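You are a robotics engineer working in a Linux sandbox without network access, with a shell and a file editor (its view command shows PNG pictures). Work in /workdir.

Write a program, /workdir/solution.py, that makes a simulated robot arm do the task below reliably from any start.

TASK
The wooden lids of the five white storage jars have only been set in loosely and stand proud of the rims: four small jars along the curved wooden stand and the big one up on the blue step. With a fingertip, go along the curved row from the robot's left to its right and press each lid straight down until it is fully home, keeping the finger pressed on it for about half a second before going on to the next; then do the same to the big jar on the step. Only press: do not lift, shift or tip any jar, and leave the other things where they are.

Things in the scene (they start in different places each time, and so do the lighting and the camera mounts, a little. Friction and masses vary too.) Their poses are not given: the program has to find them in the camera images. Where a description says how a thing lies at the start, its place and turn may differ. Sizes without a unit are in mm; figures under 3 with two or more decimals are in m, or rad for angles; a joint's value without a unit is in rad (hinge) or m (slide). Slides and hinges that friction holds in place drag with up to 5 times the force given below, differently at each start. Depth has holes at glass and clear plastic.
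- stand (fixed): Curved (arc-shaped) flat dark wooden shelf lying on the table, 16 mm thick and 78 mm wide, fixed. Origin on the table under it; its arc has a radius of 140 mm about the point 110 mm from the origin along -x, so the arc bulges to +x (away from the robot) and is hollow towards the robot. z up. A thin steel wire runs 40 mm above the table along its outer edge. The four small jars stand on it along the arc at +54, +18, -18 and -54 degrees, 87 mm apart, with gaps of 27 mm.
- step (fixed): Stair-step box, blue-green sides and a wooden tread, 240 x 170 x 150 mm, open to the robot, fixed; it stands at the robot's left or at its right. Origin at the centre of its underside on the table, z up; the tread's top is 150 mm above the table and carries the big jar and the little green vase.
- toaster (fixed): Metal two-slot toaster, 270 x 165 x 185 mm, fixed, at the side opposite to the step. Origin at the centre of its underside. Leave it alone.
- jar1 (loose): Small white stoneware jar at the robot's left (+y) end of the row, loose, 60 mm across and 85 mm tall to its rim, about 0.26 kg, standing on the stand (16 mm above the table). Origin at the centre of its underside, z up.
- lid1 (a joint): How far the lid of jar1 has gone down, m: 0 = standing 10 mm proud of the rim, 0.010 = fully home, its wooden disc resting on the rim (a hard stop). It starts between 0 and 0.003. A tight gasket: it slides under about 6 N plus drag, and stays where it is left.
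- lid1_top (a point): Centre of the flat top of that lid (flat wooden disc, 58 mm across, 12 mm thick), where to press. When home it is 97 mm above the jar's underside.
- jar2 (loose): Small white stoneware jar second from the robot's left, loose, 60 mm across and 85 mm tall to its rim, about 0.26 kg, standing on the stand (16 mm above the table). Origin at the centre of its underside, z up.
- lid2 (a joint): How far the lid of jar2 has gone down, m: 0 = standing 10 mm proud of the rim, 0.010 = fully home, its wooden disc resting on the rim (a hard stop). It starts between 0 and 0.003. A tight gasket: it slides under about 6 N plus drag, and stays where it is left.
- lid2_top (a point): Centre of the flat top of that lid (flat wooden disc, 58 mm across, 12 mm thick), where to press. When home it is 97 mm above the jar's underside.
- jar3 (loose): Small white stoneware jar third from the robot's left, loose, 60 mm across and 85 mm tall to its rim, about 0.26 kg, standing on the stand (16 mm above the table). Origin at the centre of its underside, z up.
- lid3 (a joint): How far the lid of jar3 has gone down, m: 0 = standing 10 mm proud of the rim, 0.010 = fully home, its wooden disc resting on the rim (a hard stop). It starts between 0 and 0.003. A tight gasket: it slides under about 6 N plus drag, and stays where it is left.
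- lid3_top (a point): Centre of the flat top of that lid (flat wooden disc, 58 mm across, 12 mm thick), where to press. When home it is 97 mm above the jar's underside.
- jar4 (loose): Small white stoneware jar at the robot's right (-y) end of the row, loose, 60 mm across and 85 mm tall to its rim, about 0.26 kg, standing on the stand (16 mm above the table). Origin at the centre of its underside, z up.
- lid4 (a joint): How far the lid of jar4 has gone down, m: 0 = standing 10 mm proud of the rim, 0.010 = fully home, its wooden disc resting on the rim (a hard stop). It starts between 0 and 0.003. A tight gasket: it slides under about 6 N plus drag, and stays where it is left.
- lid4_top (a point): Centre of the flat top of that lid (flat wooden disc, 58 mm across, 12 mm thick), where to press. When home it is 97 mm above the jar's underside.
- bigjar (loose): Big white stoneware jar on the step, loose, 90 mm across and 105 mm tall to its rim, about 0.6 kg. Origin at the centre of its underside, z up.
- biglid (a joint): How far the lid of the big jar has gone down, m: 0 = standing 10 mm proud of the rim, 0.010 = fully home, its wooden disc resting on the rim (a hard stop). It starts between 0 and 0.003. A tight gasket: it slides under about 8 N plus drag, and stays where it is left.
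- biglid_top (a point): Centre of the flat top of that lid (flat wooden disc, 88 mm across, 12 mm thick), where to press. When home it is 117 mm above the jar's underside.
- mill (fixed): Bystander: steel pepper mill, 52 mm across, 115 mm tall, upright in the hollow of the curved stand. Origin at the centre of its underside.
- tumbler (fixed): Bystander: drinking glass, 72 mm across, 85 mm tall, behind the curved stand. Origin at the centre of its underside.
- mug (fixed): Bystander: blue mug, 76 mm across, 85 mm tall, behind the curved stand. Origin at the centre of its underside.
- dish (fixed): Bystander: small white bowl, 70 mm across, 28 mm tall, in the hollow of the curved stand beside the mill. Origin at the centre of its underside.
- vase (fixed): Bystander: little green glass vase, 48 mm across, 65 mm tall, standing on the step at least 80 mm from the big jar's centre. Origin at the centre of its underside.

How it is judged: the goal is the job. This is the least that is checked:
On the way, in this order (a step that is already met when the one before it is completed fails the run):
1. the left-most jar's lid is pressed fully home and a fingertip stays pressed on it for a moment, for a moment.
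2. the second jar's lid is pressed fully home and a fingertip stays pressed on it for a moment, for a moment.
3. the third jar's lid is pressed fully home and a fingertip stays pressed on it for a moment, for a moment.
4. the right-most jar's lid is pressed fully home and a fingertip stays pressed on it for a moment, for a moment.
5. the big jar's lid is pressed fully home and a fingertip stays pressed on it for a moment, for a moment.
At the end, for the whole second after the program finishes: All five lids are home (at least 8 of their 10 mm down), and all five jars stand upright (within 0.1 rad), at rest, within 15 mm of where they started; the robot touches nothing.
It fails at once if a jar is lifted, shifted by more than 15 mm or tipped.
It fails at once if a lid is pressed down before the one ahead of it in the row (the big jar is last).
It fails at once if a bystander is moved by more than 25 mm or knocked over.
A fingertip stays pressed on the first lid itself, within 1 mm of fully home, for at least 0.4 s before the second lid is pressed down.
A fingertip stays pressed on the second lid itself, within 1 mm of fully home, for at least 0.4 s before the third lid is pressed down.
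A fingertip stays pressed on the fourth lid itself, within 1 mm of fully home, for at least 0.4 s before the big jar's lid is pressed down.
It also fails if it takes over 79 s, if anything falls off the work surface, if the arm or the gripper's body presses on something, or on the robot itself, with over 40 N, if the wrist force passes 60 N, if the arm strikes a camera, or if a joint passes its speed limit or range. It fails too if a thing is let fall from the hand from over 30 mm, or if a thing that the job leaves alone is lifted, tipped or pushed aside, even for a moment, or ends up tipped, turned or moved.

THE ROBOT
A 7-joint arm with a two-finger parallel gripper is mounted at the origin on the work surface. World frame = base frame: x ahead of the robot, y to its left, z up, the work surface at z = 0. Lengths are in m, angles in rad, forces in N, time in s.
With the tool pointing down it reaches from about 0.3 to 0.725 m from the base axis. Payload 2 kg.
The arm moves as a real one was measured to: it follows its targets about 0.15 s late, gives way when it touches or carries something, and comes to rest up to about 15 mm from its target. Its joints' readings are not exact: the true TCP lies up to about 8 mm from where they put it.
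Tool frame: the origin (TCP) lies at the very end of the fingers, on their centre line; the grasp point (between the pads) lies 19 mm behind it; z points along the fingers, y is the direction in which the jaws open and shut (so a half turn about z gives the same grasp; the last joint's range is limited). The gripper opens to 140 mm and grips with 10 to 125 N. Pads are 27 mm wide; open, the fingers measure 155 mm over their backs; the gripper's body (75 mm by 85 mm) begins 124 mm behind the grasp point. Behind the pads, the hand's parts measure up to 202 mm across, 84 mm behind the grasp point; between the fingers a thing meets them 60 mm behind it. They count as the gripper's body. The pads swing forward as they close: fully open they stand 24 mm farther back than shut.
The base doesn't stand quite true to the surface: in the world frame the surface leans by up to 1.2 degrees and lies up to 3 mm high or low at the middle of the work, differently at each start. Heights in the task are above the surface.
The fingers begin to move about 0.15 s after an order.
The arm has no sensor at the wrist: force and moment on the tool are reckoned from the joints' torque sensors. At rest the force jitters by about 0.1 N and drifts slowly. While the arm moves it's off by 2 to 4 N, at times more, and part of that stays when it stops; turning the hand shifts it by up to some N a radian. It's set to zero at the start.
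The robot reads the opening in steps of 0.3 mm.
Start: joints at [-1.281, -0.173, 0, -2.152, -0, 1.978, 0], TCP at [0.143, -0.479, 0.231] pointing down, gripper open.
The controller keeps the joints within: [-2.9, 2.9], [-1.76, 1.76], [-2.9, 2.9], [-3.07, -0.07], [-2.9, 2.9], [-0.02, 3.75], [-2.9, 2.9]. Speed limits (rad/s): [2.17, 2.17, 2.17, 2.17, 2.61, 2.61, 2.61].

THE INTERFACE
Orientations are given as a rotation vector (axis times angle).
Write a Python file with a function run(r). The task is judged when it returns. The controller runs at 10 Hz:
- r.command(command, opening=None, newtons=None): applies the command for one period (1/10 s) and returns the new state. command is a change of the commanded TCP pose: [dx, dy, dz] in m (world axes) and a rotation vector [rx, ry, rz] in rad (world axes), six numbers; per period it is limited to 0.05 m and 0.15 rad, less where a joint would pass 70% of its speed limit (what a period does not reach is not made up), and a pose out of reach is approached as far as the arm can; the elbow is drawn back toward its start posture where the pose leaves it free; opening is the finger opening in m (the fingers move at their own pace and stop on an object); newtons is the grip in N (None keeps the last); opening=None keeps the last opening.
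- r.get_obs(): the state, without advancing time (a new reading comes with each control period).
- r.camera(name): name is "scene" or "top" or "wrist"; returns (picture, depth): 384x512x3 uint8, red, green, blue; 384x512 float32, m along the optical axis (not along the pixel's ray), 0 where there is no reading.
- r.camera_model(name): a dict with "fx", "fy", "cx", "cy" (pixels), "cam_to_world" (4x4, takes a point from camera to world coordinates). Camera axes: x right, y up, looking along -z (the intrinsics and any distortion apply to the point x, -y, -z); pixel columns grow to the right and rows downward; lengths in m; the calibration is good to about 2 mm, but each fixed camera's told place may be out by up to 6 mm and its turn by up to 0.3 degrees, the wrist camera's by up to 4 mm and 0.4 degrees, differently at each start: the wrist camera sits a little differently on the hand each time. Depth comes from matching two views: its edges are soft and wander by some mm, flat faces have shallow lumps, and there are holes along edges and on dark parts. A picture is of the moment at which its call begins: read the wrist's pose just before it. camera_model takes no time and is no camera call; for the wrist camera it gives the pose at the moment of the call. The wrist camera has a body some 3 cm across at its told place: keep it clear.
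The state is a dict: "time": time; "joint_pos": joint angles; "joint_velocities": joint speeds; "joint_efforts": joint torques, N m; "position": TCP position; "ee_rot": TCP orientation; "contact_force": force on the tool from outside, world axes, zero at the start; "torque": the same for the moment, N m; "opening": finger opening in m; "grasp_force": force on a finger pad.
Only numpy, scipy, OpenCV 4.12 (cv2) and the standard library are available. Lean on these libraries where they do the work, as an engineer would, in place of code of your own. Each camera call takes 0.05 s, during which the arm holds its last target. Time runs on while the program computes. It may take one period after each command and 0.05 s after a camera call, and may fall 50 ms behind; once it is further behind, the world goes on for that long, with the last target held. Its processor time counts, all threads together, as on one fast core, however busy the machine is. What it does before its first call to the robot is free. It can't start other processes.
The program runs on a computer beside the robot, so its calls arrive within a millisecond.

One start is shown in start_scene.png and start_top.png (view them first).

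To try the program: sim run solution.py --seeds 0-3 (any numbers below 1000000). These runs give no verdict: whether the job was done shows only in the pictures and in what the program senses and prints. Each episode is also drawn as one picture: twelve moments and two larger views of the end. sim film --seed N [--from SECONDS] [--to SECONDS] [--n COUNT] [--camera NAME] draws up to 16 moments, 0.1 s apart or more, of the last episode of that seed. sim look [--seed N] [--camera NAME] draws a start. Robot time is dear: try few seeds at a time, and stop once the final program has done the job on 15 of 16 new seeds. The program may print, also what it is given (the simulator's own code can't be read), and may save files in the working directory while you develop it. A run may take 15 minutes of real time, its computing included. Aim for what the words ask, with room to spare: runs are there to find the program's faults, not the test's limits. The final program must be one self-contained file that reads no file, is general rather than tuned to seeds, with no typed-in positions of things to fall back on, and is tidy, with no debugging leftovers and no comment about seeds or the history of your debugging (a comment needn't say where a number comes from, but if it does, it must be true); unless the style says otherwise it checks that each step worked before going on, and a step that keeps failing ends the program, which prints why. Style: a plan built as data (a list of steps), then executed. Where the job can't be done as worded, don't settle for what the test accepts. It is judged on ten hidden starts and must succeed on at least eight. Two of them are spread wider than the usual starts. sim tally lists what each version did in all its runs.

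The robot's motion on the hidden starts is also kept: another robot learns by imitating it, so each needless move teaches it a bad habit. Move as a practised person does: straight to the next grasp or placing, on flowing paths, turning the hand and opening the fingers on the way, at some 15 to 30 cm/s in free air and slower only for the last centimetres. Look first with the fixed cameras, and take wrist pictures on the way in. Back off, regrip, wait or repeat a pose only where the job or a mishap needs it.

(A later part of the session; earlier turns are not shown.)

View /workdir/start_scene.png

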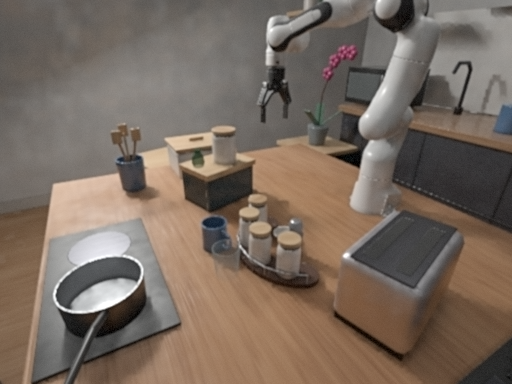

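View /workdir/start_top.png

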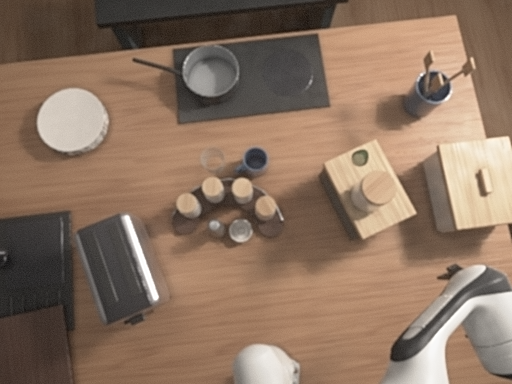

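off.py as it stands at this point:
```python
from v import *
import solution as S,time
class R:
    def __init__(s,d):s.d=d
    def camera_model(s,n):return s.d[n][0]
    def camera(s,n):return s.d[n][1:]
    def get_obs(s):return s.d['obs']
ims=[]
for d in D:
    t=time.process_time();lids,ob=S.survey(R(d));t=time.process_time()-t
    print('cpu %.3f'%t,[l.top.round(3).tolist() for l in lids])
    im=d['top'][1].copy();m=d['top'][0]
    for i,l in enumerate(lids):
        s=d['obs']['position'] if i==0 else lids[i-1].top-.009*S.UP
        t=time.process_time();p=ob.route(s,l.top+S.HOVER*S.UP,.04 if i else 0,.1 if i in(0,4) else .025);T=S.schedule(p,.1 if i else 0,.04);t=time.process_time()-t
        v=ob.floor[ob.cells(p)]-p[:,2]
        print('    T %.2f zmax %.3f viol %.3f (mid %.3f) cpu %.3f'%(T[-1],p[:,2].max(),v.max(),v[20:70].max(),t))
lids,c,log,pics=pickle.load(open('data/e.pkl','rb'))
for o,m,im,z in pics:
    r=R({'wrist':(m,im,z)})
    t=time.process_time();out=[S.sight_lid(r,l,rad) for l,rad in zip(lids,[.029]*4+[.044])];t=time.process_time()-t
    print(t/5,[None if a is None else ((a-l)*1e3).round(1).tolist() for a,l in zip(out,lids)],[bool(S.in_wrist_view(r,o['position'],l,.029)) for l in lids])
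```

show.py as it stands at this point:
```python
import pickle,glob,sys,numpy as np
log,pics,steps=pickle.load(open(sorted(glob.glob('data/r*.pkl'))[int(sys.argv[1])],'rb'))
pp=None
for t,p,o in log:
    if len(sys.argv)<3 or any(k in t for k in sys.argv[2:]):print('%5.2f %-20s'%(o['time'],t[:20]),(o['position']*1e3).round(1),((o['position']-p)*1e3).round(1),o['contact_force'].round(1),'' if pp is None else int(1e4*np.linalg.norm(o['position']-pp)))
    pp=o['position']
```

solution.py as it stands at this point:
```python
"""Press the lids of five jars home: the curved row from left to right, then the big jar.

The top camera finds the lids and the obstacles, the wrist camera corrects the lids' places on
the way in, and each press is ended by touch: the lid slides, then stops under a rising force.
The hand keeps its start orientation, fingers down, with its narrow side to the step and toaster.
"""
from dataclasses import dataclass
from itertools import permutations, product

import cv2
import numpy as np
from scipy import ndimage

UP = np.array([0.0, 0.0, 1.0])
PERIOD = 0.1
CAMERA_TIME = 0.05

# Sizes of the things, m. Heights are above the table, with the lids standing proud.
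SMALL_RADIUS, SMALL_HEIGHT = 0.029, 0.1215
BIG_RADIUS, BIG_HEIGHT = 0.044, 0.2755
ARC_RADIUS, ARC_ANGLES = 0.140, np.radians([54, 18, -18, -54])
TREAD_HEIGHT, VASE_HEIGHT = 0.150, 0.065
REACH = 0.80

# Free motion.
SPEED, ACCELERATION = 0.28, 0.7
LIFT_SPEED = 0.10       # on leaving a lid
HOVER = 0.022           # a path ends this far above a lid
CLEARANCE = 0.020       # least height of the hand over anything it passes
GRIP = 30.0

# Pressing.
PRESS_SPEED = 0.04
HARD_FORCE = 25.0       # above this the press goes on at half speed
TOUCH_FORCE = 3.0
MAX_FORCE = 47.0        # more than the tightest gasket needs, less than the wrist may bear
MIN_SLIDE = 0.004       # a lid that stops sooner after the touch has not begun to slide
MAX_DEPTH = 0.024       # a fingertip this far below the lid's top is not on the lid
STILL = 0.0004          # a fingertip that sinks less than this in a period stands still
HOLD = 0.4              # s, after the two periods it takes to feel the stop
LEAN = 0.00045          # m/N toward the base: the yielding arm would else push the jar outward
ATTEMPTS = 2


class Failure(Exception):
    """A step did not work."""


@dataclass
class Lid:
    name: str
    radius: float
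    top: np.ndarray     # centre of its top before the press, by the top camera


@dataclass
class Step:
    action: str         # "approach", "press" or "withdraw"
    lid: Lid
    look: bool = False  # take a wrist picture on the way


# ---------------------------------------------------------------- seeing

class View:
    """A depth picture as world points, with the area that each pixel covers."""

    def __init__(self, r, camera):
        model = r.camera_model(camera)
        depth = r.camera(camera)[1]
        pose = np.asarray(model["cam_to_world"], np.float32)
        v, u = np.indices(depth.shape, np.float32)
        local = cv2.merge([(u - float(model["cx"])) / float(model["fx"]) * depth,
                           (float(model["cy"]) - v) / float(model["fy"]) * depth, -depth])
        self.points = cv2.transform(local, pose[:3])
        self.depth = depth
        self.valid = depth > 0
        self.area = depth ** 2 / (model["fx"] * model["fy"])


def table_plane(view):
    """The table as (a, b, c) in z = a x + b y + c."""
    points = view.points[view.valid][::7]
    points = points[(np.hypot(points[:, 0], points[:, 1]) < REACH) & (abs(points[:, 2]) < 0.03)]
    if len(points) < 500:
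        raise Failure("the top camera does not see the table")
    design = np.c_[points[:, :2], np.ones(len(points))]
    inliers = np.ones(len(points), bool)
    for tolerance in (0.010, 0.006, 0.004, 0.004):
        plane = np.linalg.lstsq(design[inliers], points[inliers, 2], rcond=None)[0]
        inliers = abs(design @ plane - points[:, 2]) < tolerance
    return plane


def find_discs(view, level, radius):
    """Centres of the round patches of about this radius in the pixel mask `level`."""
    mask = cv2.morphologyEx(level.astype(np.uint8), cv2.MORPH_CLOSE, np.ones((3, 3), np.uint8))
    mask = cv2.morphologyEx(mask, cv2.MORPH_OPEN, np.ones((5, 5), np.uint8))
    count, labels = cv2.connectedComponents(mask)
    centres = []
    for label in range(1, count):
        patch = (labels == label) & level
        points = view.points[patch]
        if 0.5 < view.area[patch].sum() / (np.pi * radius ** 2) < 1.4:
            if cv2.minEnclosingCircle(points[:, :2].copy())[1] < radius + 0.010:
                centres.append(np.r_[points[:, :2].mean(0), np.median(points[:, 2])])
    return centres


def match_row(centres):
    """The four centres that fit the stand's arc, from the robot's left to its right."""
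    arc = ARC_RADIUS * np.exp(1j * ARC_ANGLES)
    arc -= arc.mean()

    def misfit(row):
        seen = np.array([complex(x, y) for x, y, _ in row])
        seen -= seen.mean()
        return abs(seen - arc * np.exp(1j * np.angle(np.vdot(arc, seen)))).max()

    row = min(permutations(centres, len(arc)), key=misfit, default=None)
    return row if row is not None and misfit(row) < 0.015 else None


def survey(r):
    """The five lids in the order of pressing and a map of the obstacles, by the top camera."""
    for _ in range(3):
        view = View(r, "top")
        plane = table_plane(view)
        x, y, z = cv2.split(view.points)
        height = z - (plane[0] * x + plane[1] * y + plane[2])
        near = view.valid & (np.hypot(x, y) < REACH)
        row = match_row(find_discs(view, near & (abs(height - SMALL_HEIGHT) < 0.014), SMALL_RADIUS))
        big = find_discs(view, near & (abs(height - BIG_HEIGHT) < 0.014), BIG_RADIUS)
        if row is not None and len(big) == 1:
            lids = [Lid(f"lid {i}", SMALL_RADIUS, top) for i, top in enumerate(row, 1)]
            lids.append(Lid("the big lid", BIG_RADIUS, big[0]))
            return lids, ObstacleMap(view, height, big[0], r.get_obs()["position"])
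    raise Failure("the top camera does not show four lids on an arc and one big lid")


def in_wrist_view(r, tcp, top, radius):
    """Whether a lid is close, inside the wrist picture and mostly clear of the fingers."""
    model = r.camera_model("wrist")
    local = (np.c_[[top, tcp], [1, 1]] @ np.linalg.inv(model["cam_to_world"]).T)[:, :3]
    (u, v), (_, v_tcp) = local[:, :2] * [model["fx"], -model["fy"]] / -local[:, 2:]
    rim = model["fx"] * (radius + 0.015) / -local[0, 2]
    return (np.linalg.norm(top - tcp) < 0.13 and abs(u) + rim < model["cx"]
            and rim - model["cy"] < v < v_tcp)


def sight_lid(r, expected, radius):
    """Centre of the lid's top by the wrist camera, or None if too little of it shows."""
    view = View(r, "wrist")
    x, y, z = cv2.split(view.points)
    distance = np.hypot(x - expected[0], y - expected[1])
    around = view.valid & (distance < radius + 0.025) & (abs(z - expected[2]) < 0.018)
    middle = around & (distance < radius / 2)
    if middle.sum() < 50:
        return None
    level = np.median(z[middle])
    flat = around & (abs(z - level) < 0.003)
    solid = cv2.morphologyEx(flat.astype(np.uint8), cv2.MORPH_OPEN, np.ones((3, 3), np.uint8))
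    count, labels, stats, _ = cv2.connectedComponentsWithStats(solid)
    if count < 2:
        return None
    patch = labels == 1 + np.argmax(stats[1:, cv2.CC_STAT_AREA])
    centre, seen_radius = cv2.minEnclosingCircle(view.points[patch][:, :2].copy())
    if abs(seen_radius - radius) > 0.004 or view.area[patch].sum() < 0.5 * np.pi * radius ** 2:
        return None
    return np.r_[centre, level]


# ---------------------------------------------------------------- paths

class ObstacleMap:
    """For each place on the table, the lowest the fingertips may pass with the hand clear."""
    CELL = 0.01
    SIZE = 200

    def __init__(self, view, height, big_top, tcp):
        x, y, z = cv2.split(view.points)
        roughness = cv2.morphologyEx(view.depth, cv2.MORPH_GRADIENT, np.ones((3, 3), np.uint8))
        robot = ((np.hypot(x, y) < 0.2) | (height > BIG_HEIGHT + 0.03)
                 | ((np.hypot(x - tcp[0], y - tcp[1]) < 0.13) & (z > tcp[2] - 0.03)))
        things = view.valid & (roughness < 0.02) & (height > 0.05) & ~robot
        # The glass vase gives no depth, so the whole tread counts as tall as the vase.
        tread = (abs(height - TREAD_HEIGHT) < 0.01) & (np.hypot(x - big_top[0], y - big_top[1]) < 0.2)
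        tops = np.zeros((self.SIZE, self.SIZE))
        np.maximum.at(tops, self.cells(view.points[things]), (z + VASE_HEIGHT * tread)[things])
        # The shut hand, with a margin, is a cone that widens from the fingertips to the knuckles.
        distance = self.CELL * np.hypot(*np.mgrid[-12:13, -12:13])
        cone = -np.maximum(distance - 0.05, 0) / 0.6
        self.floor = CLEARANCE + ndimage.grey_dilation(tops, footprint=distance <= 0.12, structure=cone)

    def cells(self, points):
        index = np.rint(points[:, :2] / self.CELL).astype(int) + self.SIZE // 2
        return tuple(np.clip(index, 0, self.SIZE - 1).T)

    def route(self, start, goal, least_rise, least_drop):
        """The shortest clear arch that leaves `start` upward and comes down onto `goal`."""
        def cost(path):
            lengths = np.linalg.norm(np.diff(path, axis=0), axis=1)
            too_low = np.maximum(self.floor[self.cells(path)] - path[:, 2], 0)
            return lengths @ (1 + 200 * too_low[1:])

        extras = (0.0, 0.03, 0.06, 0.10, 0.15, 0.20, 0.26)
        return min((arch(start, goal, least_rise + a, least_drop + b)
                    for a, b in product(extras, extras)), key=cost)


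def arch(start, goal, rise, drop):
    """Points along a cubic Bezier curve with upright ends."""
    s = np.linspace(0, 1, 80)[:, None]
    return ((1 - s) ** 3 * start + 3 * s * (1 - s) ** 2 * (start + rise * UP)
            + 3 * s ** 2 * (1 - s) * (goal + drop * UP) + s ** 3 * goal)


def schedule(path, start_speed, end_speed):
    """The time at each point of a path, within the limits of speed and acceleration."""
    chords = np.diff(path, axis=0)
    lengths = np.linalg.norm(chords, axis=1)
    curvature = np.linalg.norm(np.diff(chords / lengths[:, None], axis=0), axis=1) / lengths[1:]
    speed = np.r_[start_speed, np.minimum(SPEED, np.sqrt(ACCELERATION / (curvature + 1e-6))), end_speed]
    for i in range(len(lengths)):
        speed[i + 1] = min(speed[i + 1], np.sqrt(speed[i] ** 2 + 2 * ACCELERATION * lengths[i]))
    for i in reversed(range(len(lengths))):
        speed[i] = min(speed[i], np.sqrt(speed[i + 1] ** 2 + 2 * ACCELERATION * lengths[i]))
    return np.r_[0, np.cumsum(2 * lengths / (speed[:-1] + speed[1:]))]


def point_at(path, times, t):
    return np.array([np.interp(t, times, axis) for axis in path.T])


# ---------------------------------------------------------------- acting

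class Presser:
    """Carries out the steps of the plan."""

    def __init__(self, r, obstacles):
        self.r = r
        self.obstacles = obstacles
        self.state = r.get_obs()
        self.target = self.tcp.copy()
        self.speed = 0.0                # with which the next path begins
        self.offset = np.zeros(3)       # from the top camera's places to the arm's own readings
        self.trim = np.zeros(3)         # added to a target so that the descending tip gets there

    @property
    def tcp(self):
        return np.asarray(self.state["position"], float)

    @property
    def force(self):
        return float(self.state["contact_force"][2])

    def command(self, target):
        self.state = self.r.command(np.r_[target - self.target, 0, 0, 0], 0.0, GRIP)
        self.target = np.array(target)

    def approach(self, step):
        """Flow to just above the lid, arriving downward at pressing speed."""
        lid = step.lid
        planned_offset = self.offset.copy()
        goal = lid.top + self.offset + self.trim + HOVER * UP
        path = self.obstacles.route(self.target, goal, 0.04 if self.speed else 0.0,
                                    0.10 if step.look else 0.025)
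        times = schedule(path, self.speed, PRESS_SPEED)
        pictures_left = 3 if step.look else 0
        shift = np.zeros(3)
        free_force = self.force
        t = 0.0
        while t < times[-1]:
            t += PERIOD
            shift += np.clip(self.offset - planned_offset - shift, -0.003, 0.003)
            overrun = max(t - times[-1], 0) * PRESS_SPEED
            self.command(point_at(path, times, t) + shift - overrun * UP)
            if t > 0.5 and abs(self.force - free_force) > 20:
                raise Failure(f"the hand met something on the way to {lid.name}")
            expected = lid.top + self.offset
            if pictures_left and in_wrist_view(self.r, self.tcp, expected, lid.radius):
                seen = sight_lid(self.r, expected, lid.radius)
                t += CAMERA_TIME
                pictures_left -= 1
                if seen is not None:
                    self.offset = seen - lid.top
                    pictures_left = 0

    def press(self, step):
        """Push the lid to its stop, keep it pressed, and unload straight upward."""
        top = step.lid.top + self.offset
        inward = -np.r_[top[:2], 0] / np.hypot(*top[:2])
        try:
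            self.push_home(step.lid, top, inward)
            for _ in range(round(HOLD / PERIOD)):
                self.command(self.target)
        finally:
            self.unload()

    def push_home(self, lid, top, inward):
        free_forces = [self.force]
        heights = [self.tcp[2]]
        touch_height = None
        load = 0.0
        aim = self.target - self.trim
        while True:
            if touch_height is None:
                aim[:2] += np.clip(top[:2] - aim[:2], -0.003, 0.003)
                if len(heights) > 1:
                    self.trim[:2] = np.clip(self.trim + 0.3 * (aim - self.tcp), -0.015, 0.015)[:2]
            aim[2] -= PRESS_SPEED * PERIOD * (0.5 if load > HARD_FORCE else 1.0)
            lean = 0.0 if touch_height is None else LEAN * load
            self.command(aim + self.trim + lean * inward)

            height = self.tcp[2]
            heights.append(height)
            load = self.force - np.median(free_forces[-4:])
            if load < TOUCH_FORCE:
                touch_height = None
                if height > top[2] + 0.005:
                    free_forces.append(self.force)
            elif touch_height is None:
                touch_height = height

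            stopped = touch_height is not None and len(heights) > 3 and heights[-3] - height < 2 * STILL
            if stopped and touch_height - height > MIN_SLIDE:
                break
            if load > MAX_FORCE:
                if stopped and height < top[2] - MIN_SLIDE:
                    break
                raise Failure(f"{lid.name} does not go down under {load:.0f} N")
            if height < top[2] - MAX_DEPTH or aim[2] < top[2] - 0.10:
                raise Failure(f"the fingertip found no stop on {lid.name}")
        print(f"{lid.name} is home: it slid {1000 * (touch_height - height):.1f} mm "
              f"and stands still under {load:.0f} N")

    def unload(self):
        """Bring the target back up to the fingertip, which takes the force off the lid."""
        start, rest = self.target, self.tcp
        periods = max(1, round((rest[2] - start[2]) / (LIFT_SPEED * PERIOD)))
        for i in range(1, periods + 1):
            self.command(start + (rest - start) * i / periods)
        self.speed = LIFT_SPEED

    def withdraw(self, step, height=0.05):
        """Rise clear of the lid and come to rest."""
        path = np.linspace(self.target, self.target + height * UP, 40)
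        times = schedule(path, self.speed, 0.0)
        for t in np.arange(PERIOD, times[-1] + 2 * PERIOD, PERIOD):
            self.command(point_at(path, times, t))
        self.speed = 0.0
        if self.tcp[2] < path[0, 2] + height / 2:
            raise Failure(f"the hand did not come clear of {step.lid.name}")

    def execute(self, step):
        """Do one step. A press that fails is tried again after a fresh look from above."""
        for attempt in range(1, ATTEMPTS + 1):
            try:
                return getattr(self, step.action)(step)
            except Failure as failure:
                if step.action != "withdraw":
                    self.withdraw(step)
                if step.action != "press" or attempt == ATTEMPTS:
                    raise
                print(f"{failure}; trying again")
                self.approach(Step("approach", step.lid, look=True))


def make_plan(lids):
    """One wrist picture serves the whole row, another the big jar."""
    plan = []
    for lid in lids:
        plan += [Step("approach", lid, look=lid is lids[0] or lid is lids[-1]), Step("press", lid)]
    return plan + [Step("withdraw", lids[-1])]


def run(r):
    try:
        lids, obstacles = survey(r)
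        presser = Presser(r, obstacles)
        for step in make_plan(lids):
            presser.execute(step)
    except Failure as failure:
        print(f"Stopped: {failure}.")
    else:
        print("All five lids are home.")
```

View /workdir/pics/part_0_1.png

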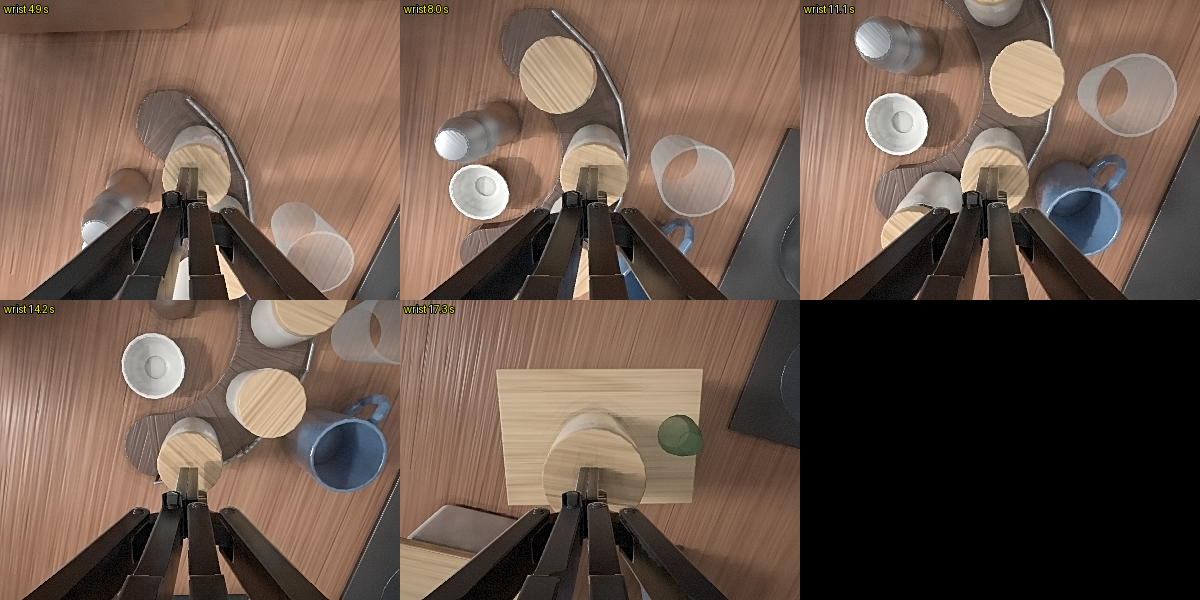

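```bash
cd /workdir; python3 - <<'E'
s=open('solution.py').read()
def rep(a,b):
    global s
    assert s.count(a)==1,a
    s=s.replace(a,b)
rep("import numpy as np\nfrom scipy import ndimage\n","import numpy as np\nfrom scipy import ndimage\nfrom scipy.spatial.transform import Rotation\n")
rep("CLEARANCE = 0.020       # least height of the hand over anything it passes","CLEARANCE = 0.035       # of the hand over the tall things that it passes")
rep("HOLD = 0.4              # s, after the two periods it takes to feel the stop\nLEAN = 0.00045          # m/N toward the base: the yielding arm would else push the jar outward",
"HOLD = 0.2              # s; feeling the stop and unloading keep the lid pressed 0.4 s or so more\nLEAN = 0.55             # target moves toward the base by this share of the arm's give, which\n                        # cancels the outward push that the yielding arm puts on the jar")
rep("    look: bool = False  # take a wrist picture on the way","    far: bool = False   # the way leads past obstacles, and a wrist picture is taken on it")
rep("(distance < radius + 0.025) & (abs(z - expected[2]) < 0.018)","(distance < radius + 0.035) & (abs(z - expected[2]) < 0.022)")
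rep('''"""For each place on the table, the lowest the fingertips may pass with the hand clear."""''','''"""For each place, the lowest the fingertips may pass clear of what is taller than the row."""''')
rep("(height > 0.05) & ~robot","(height > SMALL_HEIGHT + 0.015) & ~robot")
rep('''    def route(self, start, goal, least_rise, least_drop):
        """The shortest clear arch that leaves `start` upward and comes down onto `goal`."""''','''    def route(self, start, goal, least_rise, least_drop):
        """The arch from `start` to `goal` that best joins shortness and clearance."""''')
a=s.index("class Presser:");b=s.index("def run(r):")
s=s[:a]+'''class Presser:
    """Carries out the steps of the plan."""

    def __init__(self, r, obstacles):
        self.r = r
        self.obstacles = obstacles
        self.state = r.get_obs()
        self.target = self.tcp.copy()
        self.speed = 0.0                # with which the next path begins
        self.offset = np.zeros(3)       # from the top camera's places to the arm's own readings
        self.sighted = False            # whether the wrist camera has measured that offset
        self.trim = np.zeros(3)         # added to a target so that the descending tip gets there

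    @property
    def tcp(self):
        return np.asarray(self.state["position"], float)

    @property
    def force(self):
        return float(self.state["contact_force"][2])

    def command(self, target):
        self.state = self.r.command(np.r_[target - self.target, 0, 0, 0], 0.0, GRIP)
        self.target = np.array(target)

    def approach(self, step):
        """Flow to just above the lid, arriving downward at pressing speed."""
        lid = step.lid
        planned_offset = self.offset.copy()
        start, goal = self.target - self.offset, lid.top + self.trim + HOVER * UP
        rise = 0.04 if self.speed else 0.0
        path = self.obstacles.route(start, goal, rise, 0.10) if step.far else arch(start, goal, rise, 0.025)
        times = schedule(path, self.speed, PRESS_SPEED)
        pictures_left = 3 if step.far else 0
        free_force = self.force
        t = 0.0
        while t < times[-1]:
            t += PERIOD
            planned_offset += np.clip(self.offset - planned_offset, -0.004, 0.004)
            overrun = max(t - times[-1], 0) * PRESS_SPEED
            self.command(point_at(path, times, t) + planned_offset - overrun * UP)
            if self.force - free_force > 15:
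                raise Failure(f"the hand met something on the way to {lid.name}")
            expected = lid.top + self.offset
            if pictures_left and in_wrist_view(self.r, self.tcp, expected, lid.radius):
                seen = sight_lid(self.r, expected, lid.radius)
                t += CAMERA_TIME
                pictures_left -= 1
                if seen is not None:
                    self.offset, self.sighted, pictures_left = seen - lid.top, True, 0
        if not self.sighted:
            raise Failure(f"the wrist camera does not show {lid.name}")

    def press(self, step):
        """Push the lid to its stop, keep it pressed, and unload straight upward."""
        try:
            self.push_home(step.lid)
            for _ in range(round(HOLD / PERIOD)):
                self.command(self.target)
        finally:
            self.unload()

    def push_home(self, lid):
        """Sink the target until the lid has slid and then stands still under a rising force."""
        top = lid.top + self.offset
        inward = -np.r_[top[:2], 0] / np.hypot(*top[:2])
        aim = self.target - self.trim
        free_forces, heights = [self.force], [self.tcp[2]]
        touch_height = touch_lag = None
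        load = 0.0
        while True:
            if load < MAX_FORCE:
                aim[2] -= PRESS_SPEED * PERIOD * (0.5 if load > HARD_FORCE else 1.0)
            if touch_height is None:
                give = 0.0
                aim[:2] += np.clip(top[:2] - aim[:2], -0.004, 0.004)
                if len(heights) > 1:
                    self.trim[:2] = np.clip(self.trim + 0.3 * (aim - self.tcp), -0.015, 0.015)[:2]
            else:
                give = max(heights[-1] - aim[2] - touch_lag, 0.0)
            self.command(aim + self.trim + LEAN * give * inward)

            height = self.tcp[2]
            heights.append(height)
            load = self.force - np.median(free_forces[-4:])
            if load < TOUCH_FORCE:
                touch_height = None
                if height > top[2] + 0.005:
                    free_forces.append(self.force)
            elif touch_height is None:
                touch_height, touch_lag = height, height - aim[2]

            if height < top[2] - MAX_DEPTH or aim[2] < top[2] - 0.12:
                raise Failure(f"the fingertip found no stop on {lid.name}")
            if touch_height is None:
                continue
            if height < top[2] + 0.005 and np.hypot(*(self.tcp - top)[:2]) > lid.radius / 2:
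                raise Failure(f"the fingertip is off the middle of {lid.name}")
            if len(heights) > 3 and heights[-3] - height < 2 * STILL:
                slide = touch_height - height
                if slide > MIN_SLIDE or (load > MAX_FORCE and height < top[2] - MIN_SLIDE):
                    print(f"{lid.name} is home: it slid {1000 * slide:.1f} mm and stops under {load:.0f} N")
                    return
                if load > MAX_FORCE:
                    raise Failure(f"{lid.name} does not go down under {load:.0f} N")

    def unload(self):
        """Bring the target back up to the fingertip, which takes the force off the lid."""
        start, rest = self.target, self.tcp
        periods = max(1, round((rest[2] - start[2]) / (LIFT_SPEED * PERIOD)))
        for i in range(1, periods + 1):
            self.command(start + (rest - start) * i / periods)
        self.speed = LIFT_SPEED

    def withdraw(self, step, height=0.05, aside=0.0):
        """Rise clear of the lid, and to the side away from the wrist camera, and come to rest."""
        start = self.target
        away = Rotation.from_rotvec(self.state["ee_rot"]).apply([aside, 0, 0])
        s = np.linspace(0, 1, 40)[:, None]
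        path = start + s * height * UP + s ** 3 * away
        times = schedule(path, self.speed, 0.0)
        for t in np.arange(PERIOD, times[-1] + 2 * PERIOD, PERIOD):
            self.command(point_at(path, times, t))
        self.speed = 0.0
        if self.tcp[2] < start[2] + height / 2:
            raise Failure(f"the hand did not come clear of {step.lid.name}")

    def execute(self, step):
        """Do one step. After a failure, back off, take a fresh look and try again."""
        for attempt in range(ATTEMPTS):
            try:
                if attempt and step.action == "press":
                    self.approach(Step("approach", step.lid, far=True))
                return getattr(self, step.action)(step)
            except Failure as failure:
                if step.action == "withdraw":
                    raise
                self.withdraw(step, height=0.08, aside=0.05)
                if attempt == ATTEMPTS - 1:
                    raise
                print(f"Trying again: {failure}.")


def make_plan(lids):
    """Approach and press each lid in turn. The ways to the row and to the big jar are far."""
    plan = []
    for lid in lids:
        plan += [Step("approach", lid, far=lid is lids[0] or lid is lids[-1]), Step("press", lid)]
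    return plan + [Step("withdraw", lids[-1])]


'''+s[b:]
open('solution.py','w').write(s)
E
sed -i 's/^    for i,l in enumerate(lids):/    for i,l in [(0,lids[0]),(4,lids[4])]:/; s/print(.cpu %.3f.%t,.*/print("--")/; /^lids,c,log/,$d' off.py; python3 off.py
cat solution.py tail.py > dev.py; sim run dev.py --seeds 5-7
```

```text
--
    T 3.04 zmax 0.232 viol -0.076 (mid -0.076) cpu 0.011
    T 1.66 zmax 0.331 viol 0.019 (mid -0.001) cpu 0.011
--
    T 2.89 zmax 0.231 viol -0.109 (mid -0.141) cpu 0.008
    T 1.59 zmax 0.334 viol 0.040 (mid -0.002) cpu 0.012
--
    T 2.85 zmax 0.232 viol -0.113 (mid -0.145) cpu 0.010
    T 1.63 zmax 0.339 viol 0.026 (mid -0.008) cpu 0.010
--
    T 3.15 zmax 0.231 viol -0.099 (mid -0.132) cpu 0.012
    T 1.84 zmax 0.315 viol 0.021 (mid -0.003) cpu 0.011
--
    T 3.22 zmax 0.231 viol -0.013 (mid -0.013) cpu 0.012
    T 1.77 zmax 0.339 viol 0.020 (mid -0.000) cpu 0.010
--
    T 2.99 zmax 0.231 viol -0.082 (mid -0.082) cpu 0.010
    T 2.34 zmax 0.324 viol 0.019 (mid 0.001) cpu 0.011
--
    T 2.94 zmax 0.231 viol -0.073 (mid -0.073) cpu 0.009
    T 1.62 zmax 0.333 viol 0.022 (mid -0.005) cpu 0.009
--
    T 2.68 zmax 0.231 viol -0.110 (mid -0.142) cpu 0.012
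    T 2.31 zmax 0.324 viol 0.020 (mid -0.002) cpu 0.010
--
    T 3.12 zmax 0.231 viol -0.106 (mid -0.138) cpu 0.011
    T 2.14 zmax 0.324 viol 0.020 (mid -0.002) cpu 0.009
--
    T 2.75 zmax 0.231 viol -0.105 (mid -0.138) cpu 0.009
    T 2.53 zmax 0.316 viol 0.022 (mid -0.002) cpu 0.008
seed 5: ran (18.85 s)
  peaks (forces smoothed over 0.04 s; joint_speed as a share of its limit): {'wrist_N': 30.82, 'joint_speed': 0.35}
  printed:
    lid 1 is home: it slid 7.4 mm and stops under 26 N
    lid 2 is home: it slid 9.5 mm and stops under 28 N
    lid 3 is home: it slid 7.7 mm and stops under 23 N
    lid 4 is home: it slid 8.6 mm and stops under 26 N
    the big lid is home: it slid 9.6 mm and stops under 24 N
    All five lids are home.
    wrist pics at [26, 144]
     off [5. 2. 5.] touch [ 0.7 -0.1  2.3] home [-1.2 -0.3 -5.1] drift 2.2 F [-5.3 -1.  29.4] held 7 free 6 n 18
     off [5. 2. 5.] touch [-2.3 -0.5  2.1] home [-2.6 -0.2 -7.4] drift 0.8 F [-3.4  1.  31.4] held 8 free 5 n 19
     off [5. 2. 5.] touch [-0.7  0.2  1.6] home [-1.   0.5 -6.1] drift 0.4 F [-4.7 -0.7 26.3] held 7 free 6 n 17
     off [5. 2. 5.] touch [-0.3  2.   2.2] home [-1.3  2.5 -6.5] drift 1.1 F [-3.9  3.1 28.2] held 8 free 6 n 19
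     off [7. 6. 5.] touch [-2.7 -4.6  2.2] home [-2.9 -4.8 -7.5] drift 0.4 F [-2.1 -2.2 26. ] held 8 free 6 n 19
seed 6: ran (19.85 s)
  peaks (forces smoothed over 0.04 s; joint_speed as a share of its limit): {'wrist_N': 31.28, 'joint_speed': 0.4}
  printed:
    lid 1 is home: it slid 7.0 mm and stops under 26 N
    lid 2 is home: it slid 10.1 mm and stops under 23 N
    lid 3 is home: it slid 9.7 mm and stops under 25 N
    lid 4 is home: it slid 8.0 mm and stops under 28 N
    the big lid is home: it slid 10.2 mm and stops under 23 N
    All five lids are home.
    wrist pics at [27, 152]
     off [11. -2.  8.] touch [ 3.1 -1.5 -3.4] home [  2.2  -1.6 -10.5] drift 1.0 F [-5.2 -0.1 29.5] held 8 free 8 n 20
     off [11. -2.  8.] touch [-2.8  0.2 -4.2] home [ -3.8   0.1 -14.1] drift 1.1 F [-3.3  0.7 28.9] held 8 free 8 n 21
     off [11. -2.  8.] touch [ 0.5  0.5 -5.7] home [ -0.7   0.9 -15.5] drift 1.2 F [-3.   0.2 28. ] held 7 free 8 n 21
     off [11. -2.  8.] touch [-0.1  1.4 -4.2] home [ -1.5   1.7 -12.3] drift 1.5 F [-3.6  1.4 31. ] held 8 free 8 n 21
     off [10.  2.  8.] touch [ 1.5 -0.4 -2.8] home [  0.3  -1.  -13.1] drift 1.4 F [ 1.7  2.7 26. ] held 7 free 5 n 20
seed 7: ran (18.55 s)
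  peaks (forces smoothed over 0.04 s; joint_speed as a share of its limit): {'wrist_N': 30.85, 'joint_speed': 0.38}
  printed:
    lid 1 is home: it slid 9.1 mm and stops under 27 N
    lid 2 is home: it slid 9.3 mm and stops under 25 N
    lid 3 is home: it slid 10.0 mm and stops under 25 N
    lid 4 is home: it slid 7.8 mm and stops under 24 N
    the big lid is home: it slid 9.4 mm and stops under 20 N
    All five lids are home.
    wrist pics at [26, 144]
     off [ 6. -1.  8.] touch [ 1.6 -0.3 -0.7] home [ 0.6 -0.3 -9.9] drift 1.7 F [-7.1  1.2 31.4] held 8 free 7 n 20
     off [ 6. -1.  8.] touch [-1.5  1.1 -1.8] home [ -2.1   1.4 -11.2] drift 0.6 F [-3.6 -0.1 27.9] held 8 free 7 n 20
     off [ 6. -1.  8.] touch [ 0.   0.6 -0.9] home [ -0.8   1.  -11. ] drift 0.9 F [-4.5  1.2 28.9] held 7 free 7 n 20
     off [ 6. -1.  8.] touch [-0.3  0.4 -2.7] home [ -0.7   1.  -10.6] drift 0.7 F [-3.6  2.  27.7] held 8 free 7 n 20
     off [ 3. -8.  6.] touch [ 1.1  0.5 -1.4] home [  0.9   1.1 -10.9] drift 0.7 F [-1.8  1.8 22.9] held 7 free 6 n 18
seed 5 drawn, picture: /workdir/pics/film_15_5.png
seed 6 drawn, picture: /workdir/pics/film_15_6.png
seed 7 drawn, picture: /workdir/pics/film_15_7.png
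3 run
```

```bash
cd /workdir; sed -i 's/^LEAN = 0.55 /LEAN = 0.70 /' solution.py
cat > chk.py <<'E'
import pickle,glob,sys,numpy as np,cv2
import solution as S
class R:
    def __init__(s,p):s.p=p
    def camera_model(s,n):return s.p[2]
    def camera(s,n):return s.p[3:]
    def get_obs(s):return {'position':np.array([.143,-.479,.23])}
for f in sorted(glob.glob('data/r*.pkl'))[-int(sys.argv[1]):]:
    log,pics,steps=pickle.load(open(f,'rb'))
    lids,ob=S.survey(R(pics[0]));v0=S.View(R(pics[0]),'');pl=S.table_plane(v0)
    v=S.View(R(pics[-2]),'');x,y,z=cv2.split(v.points);h=z-(pl[0]*x+pl[1]*y+pl[2])
    D=S.find_discs(v,v.valid&(abs(h-.113)<.014),.029);out=[]
    for l in lids[:4]:
        d=[c for c in D if np.linalg.norm(c-l.top)<.03]
        out.append('hidden' if not d else 'dxy %.1f h %.1f'%(1e3*np.hypot(*(d[0]-l.top)[:2]),1e3*(d[0][2]-pl@np.r_[d[0][:2],1])))
    top=[s for s in steps if s[0]=='press'][-1][3];b=S.sight_lid(R(pics[-1]),top-.009*S.UP,.044)
    sl=[]
    for a,n,m,*_ in steps:
        if a=='press':
            L=log[n:m];F=np.array([l[2]['contact_force'][2] for l in L]);Z=np.array([l[2]['position'][2] for l in L]);k=(F-F[0]>4)&(np.r_[0,-np.diff(Z)]>.001)&(Z>Z.min()+.001)&(Z<Z.min()+.006);sl.append(int(np.median(F[k])) if k.any() else -1)
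    print(out,'big',None if b is None else ((b-top)*1e3).round(1),'slideN',sl,'q7max %.2f'%max(l[2]['joint_pos'][6] for l in log),'gap %.2f'%min(np.hypot(*(l.top-lids[4].top)[:2]) for l in lids[:4]))
E
python3 chk.py 4
cat > mock.py <<'E'
import numpy as np,solution as S
class M:
    def __init__(s,fr,gap,bias):s.c=np.array([.5,0,.145]);s.p=s.c.copy();s.lid=.123;s.home=.123-gap;s.fr=fr;s.f=0;s.b=bias;s.mx=0;s.held=0;s.u=s.c.copy();s.n=0
    def get_obs(s):return dict(position=s.p.copy(),contact_force=[0,0,s.f+s.b*min(1,s.n/8)+np.random.randn()*.5],ee_rot=[np.pi,0,0])
    def command(s,d,*a):
        s.c=s.c+d[:3];s.n+=1
        for i in range(10):
            s.u+=(s.c-s.u)*.07;s.f=max(0,(s.lid-s.u[2])*1000)
            if s.f>s.fr:s.lid=max(s.home,s.u[2]+s.fr/1000);s.f=(s.lid-s.u[2])*1000
            s.p[2]=max(s.u[2],s.lid-s.f*2.5e-5);s.mx=max(s.mx,s.f);s.held+=.01*(s.f>2 and s.lid<s.home+.001)
        return s.get_obs()
for fr in(6,14,24,30,40,44,70):
  for gap,b in((.007,-2.5),(.01,2.5)):
    m=M(fr,gap,b);P=S.Presser(m,None)
    try:P.press(S.Step('press',S.Lid('l',.029,np.array([.5,0,.123]))))
    except S.Failure as e:print(e)
    print('   ',fr,gap,'left %.1f max %.1f held %.2f'%((m.lid-m.home)*1e3,m.mx,m.held))
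E
python3 mock.py
```

View /workdir/pics/film_15_6.png

```text
['dxy 3.4 h 111.3', 'dxy 1.2 h 110.2', 'dxy 0.2 h 112.4', 'dxy 2.2 h 113.1'] big [-0.7  0.4 -7.7] slideN [12, 13, 10, 13, 13] q7max 1.64 gap 0.33
['dxy 1.3 h 111.0', 'dxy 0.8 h 110.0', 'dxy 2.2 h 111.5', 'dxy 0.9 h 111.9'] big [ 1.1  1.8 -8.7] slideN [13, 13, 9, 12, 13] q7max 2.11 gap 0.27
['dxy 1.3 h 111.3', 'dxy 2.0 h 113.1', 'dxy 0.8 h 112.1', 'dxy 0.6 h 113.0'] big [-0.2 -0.3 -9.3] slideN [12, 10, 13, 12, 9] q7max 1.47 gap 0.19
['dxy 1.8 h 110.0', 'dxy 0.9 h 111.1', 'dxy 0.5 h 112.7', 'dxy 1.6 h 110.7'] big [ 1.5  1.5 -8.8] slideN [12, 13, 12, 13, 13] q7max 1.85 gap 0.22
l is home: it slid 7.0 mm and stops under 14 N
    6 0.007 left 0.0 max 18.1 held 0.67
l is home: it slid 10.0 mm and stops under 18 N
    6 0.01 left 0.0 max 19.1 held 0.69
l is home: it slid 7.4 mm and stops under 21 N
    14 0.007 left 0.0 max 26.1 held 0.77
l is home: it slid 10.5 mm and stops under 25 N
    14 0.01 left 0.0 max 27.1 held 0.79
l is home: it slid 7.7 mm and stops under 33 N
    24 0.007 left 0.0 max 34.5 held 0.81
l is home: it slid 10.6 mm and stops under 30 N
    24 0.01 left 0.0 max 29.5 held 0.75
l is home: it slid 7.7 mm and stops under 34 N
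    30 0.007 left 0.0 max 36.5 held 0.89
l is home: it slid 10.8 mm and stops under 35 N
    30 0.01 left 0.0 max 35.6 held 0.87
l is home: it slid 8.0 mm and stops under 43 N
    40 0.007 left 0.0 max 46.6 held 1.01
l is home: it slid 11.0 mm and stops under 46 N
    40 0.01 left 0.0 max 45.6 held 0.87
l is home: it slid 8.1 mm and stops under 48 N
    44 0.007 left 0.0 max 50.6 held 1.01
l is home: it slid 11.1 mm and stops under 49 N
    44 0.01 left 0.0 max 47.8 held 0.97
l does not go down under 49 N
    70 0.007 left 7.0 max 50.1 held 0.00
l does not go down under 47 N
    70 0.01 left 10.0 max 46.1 held 0.00
```

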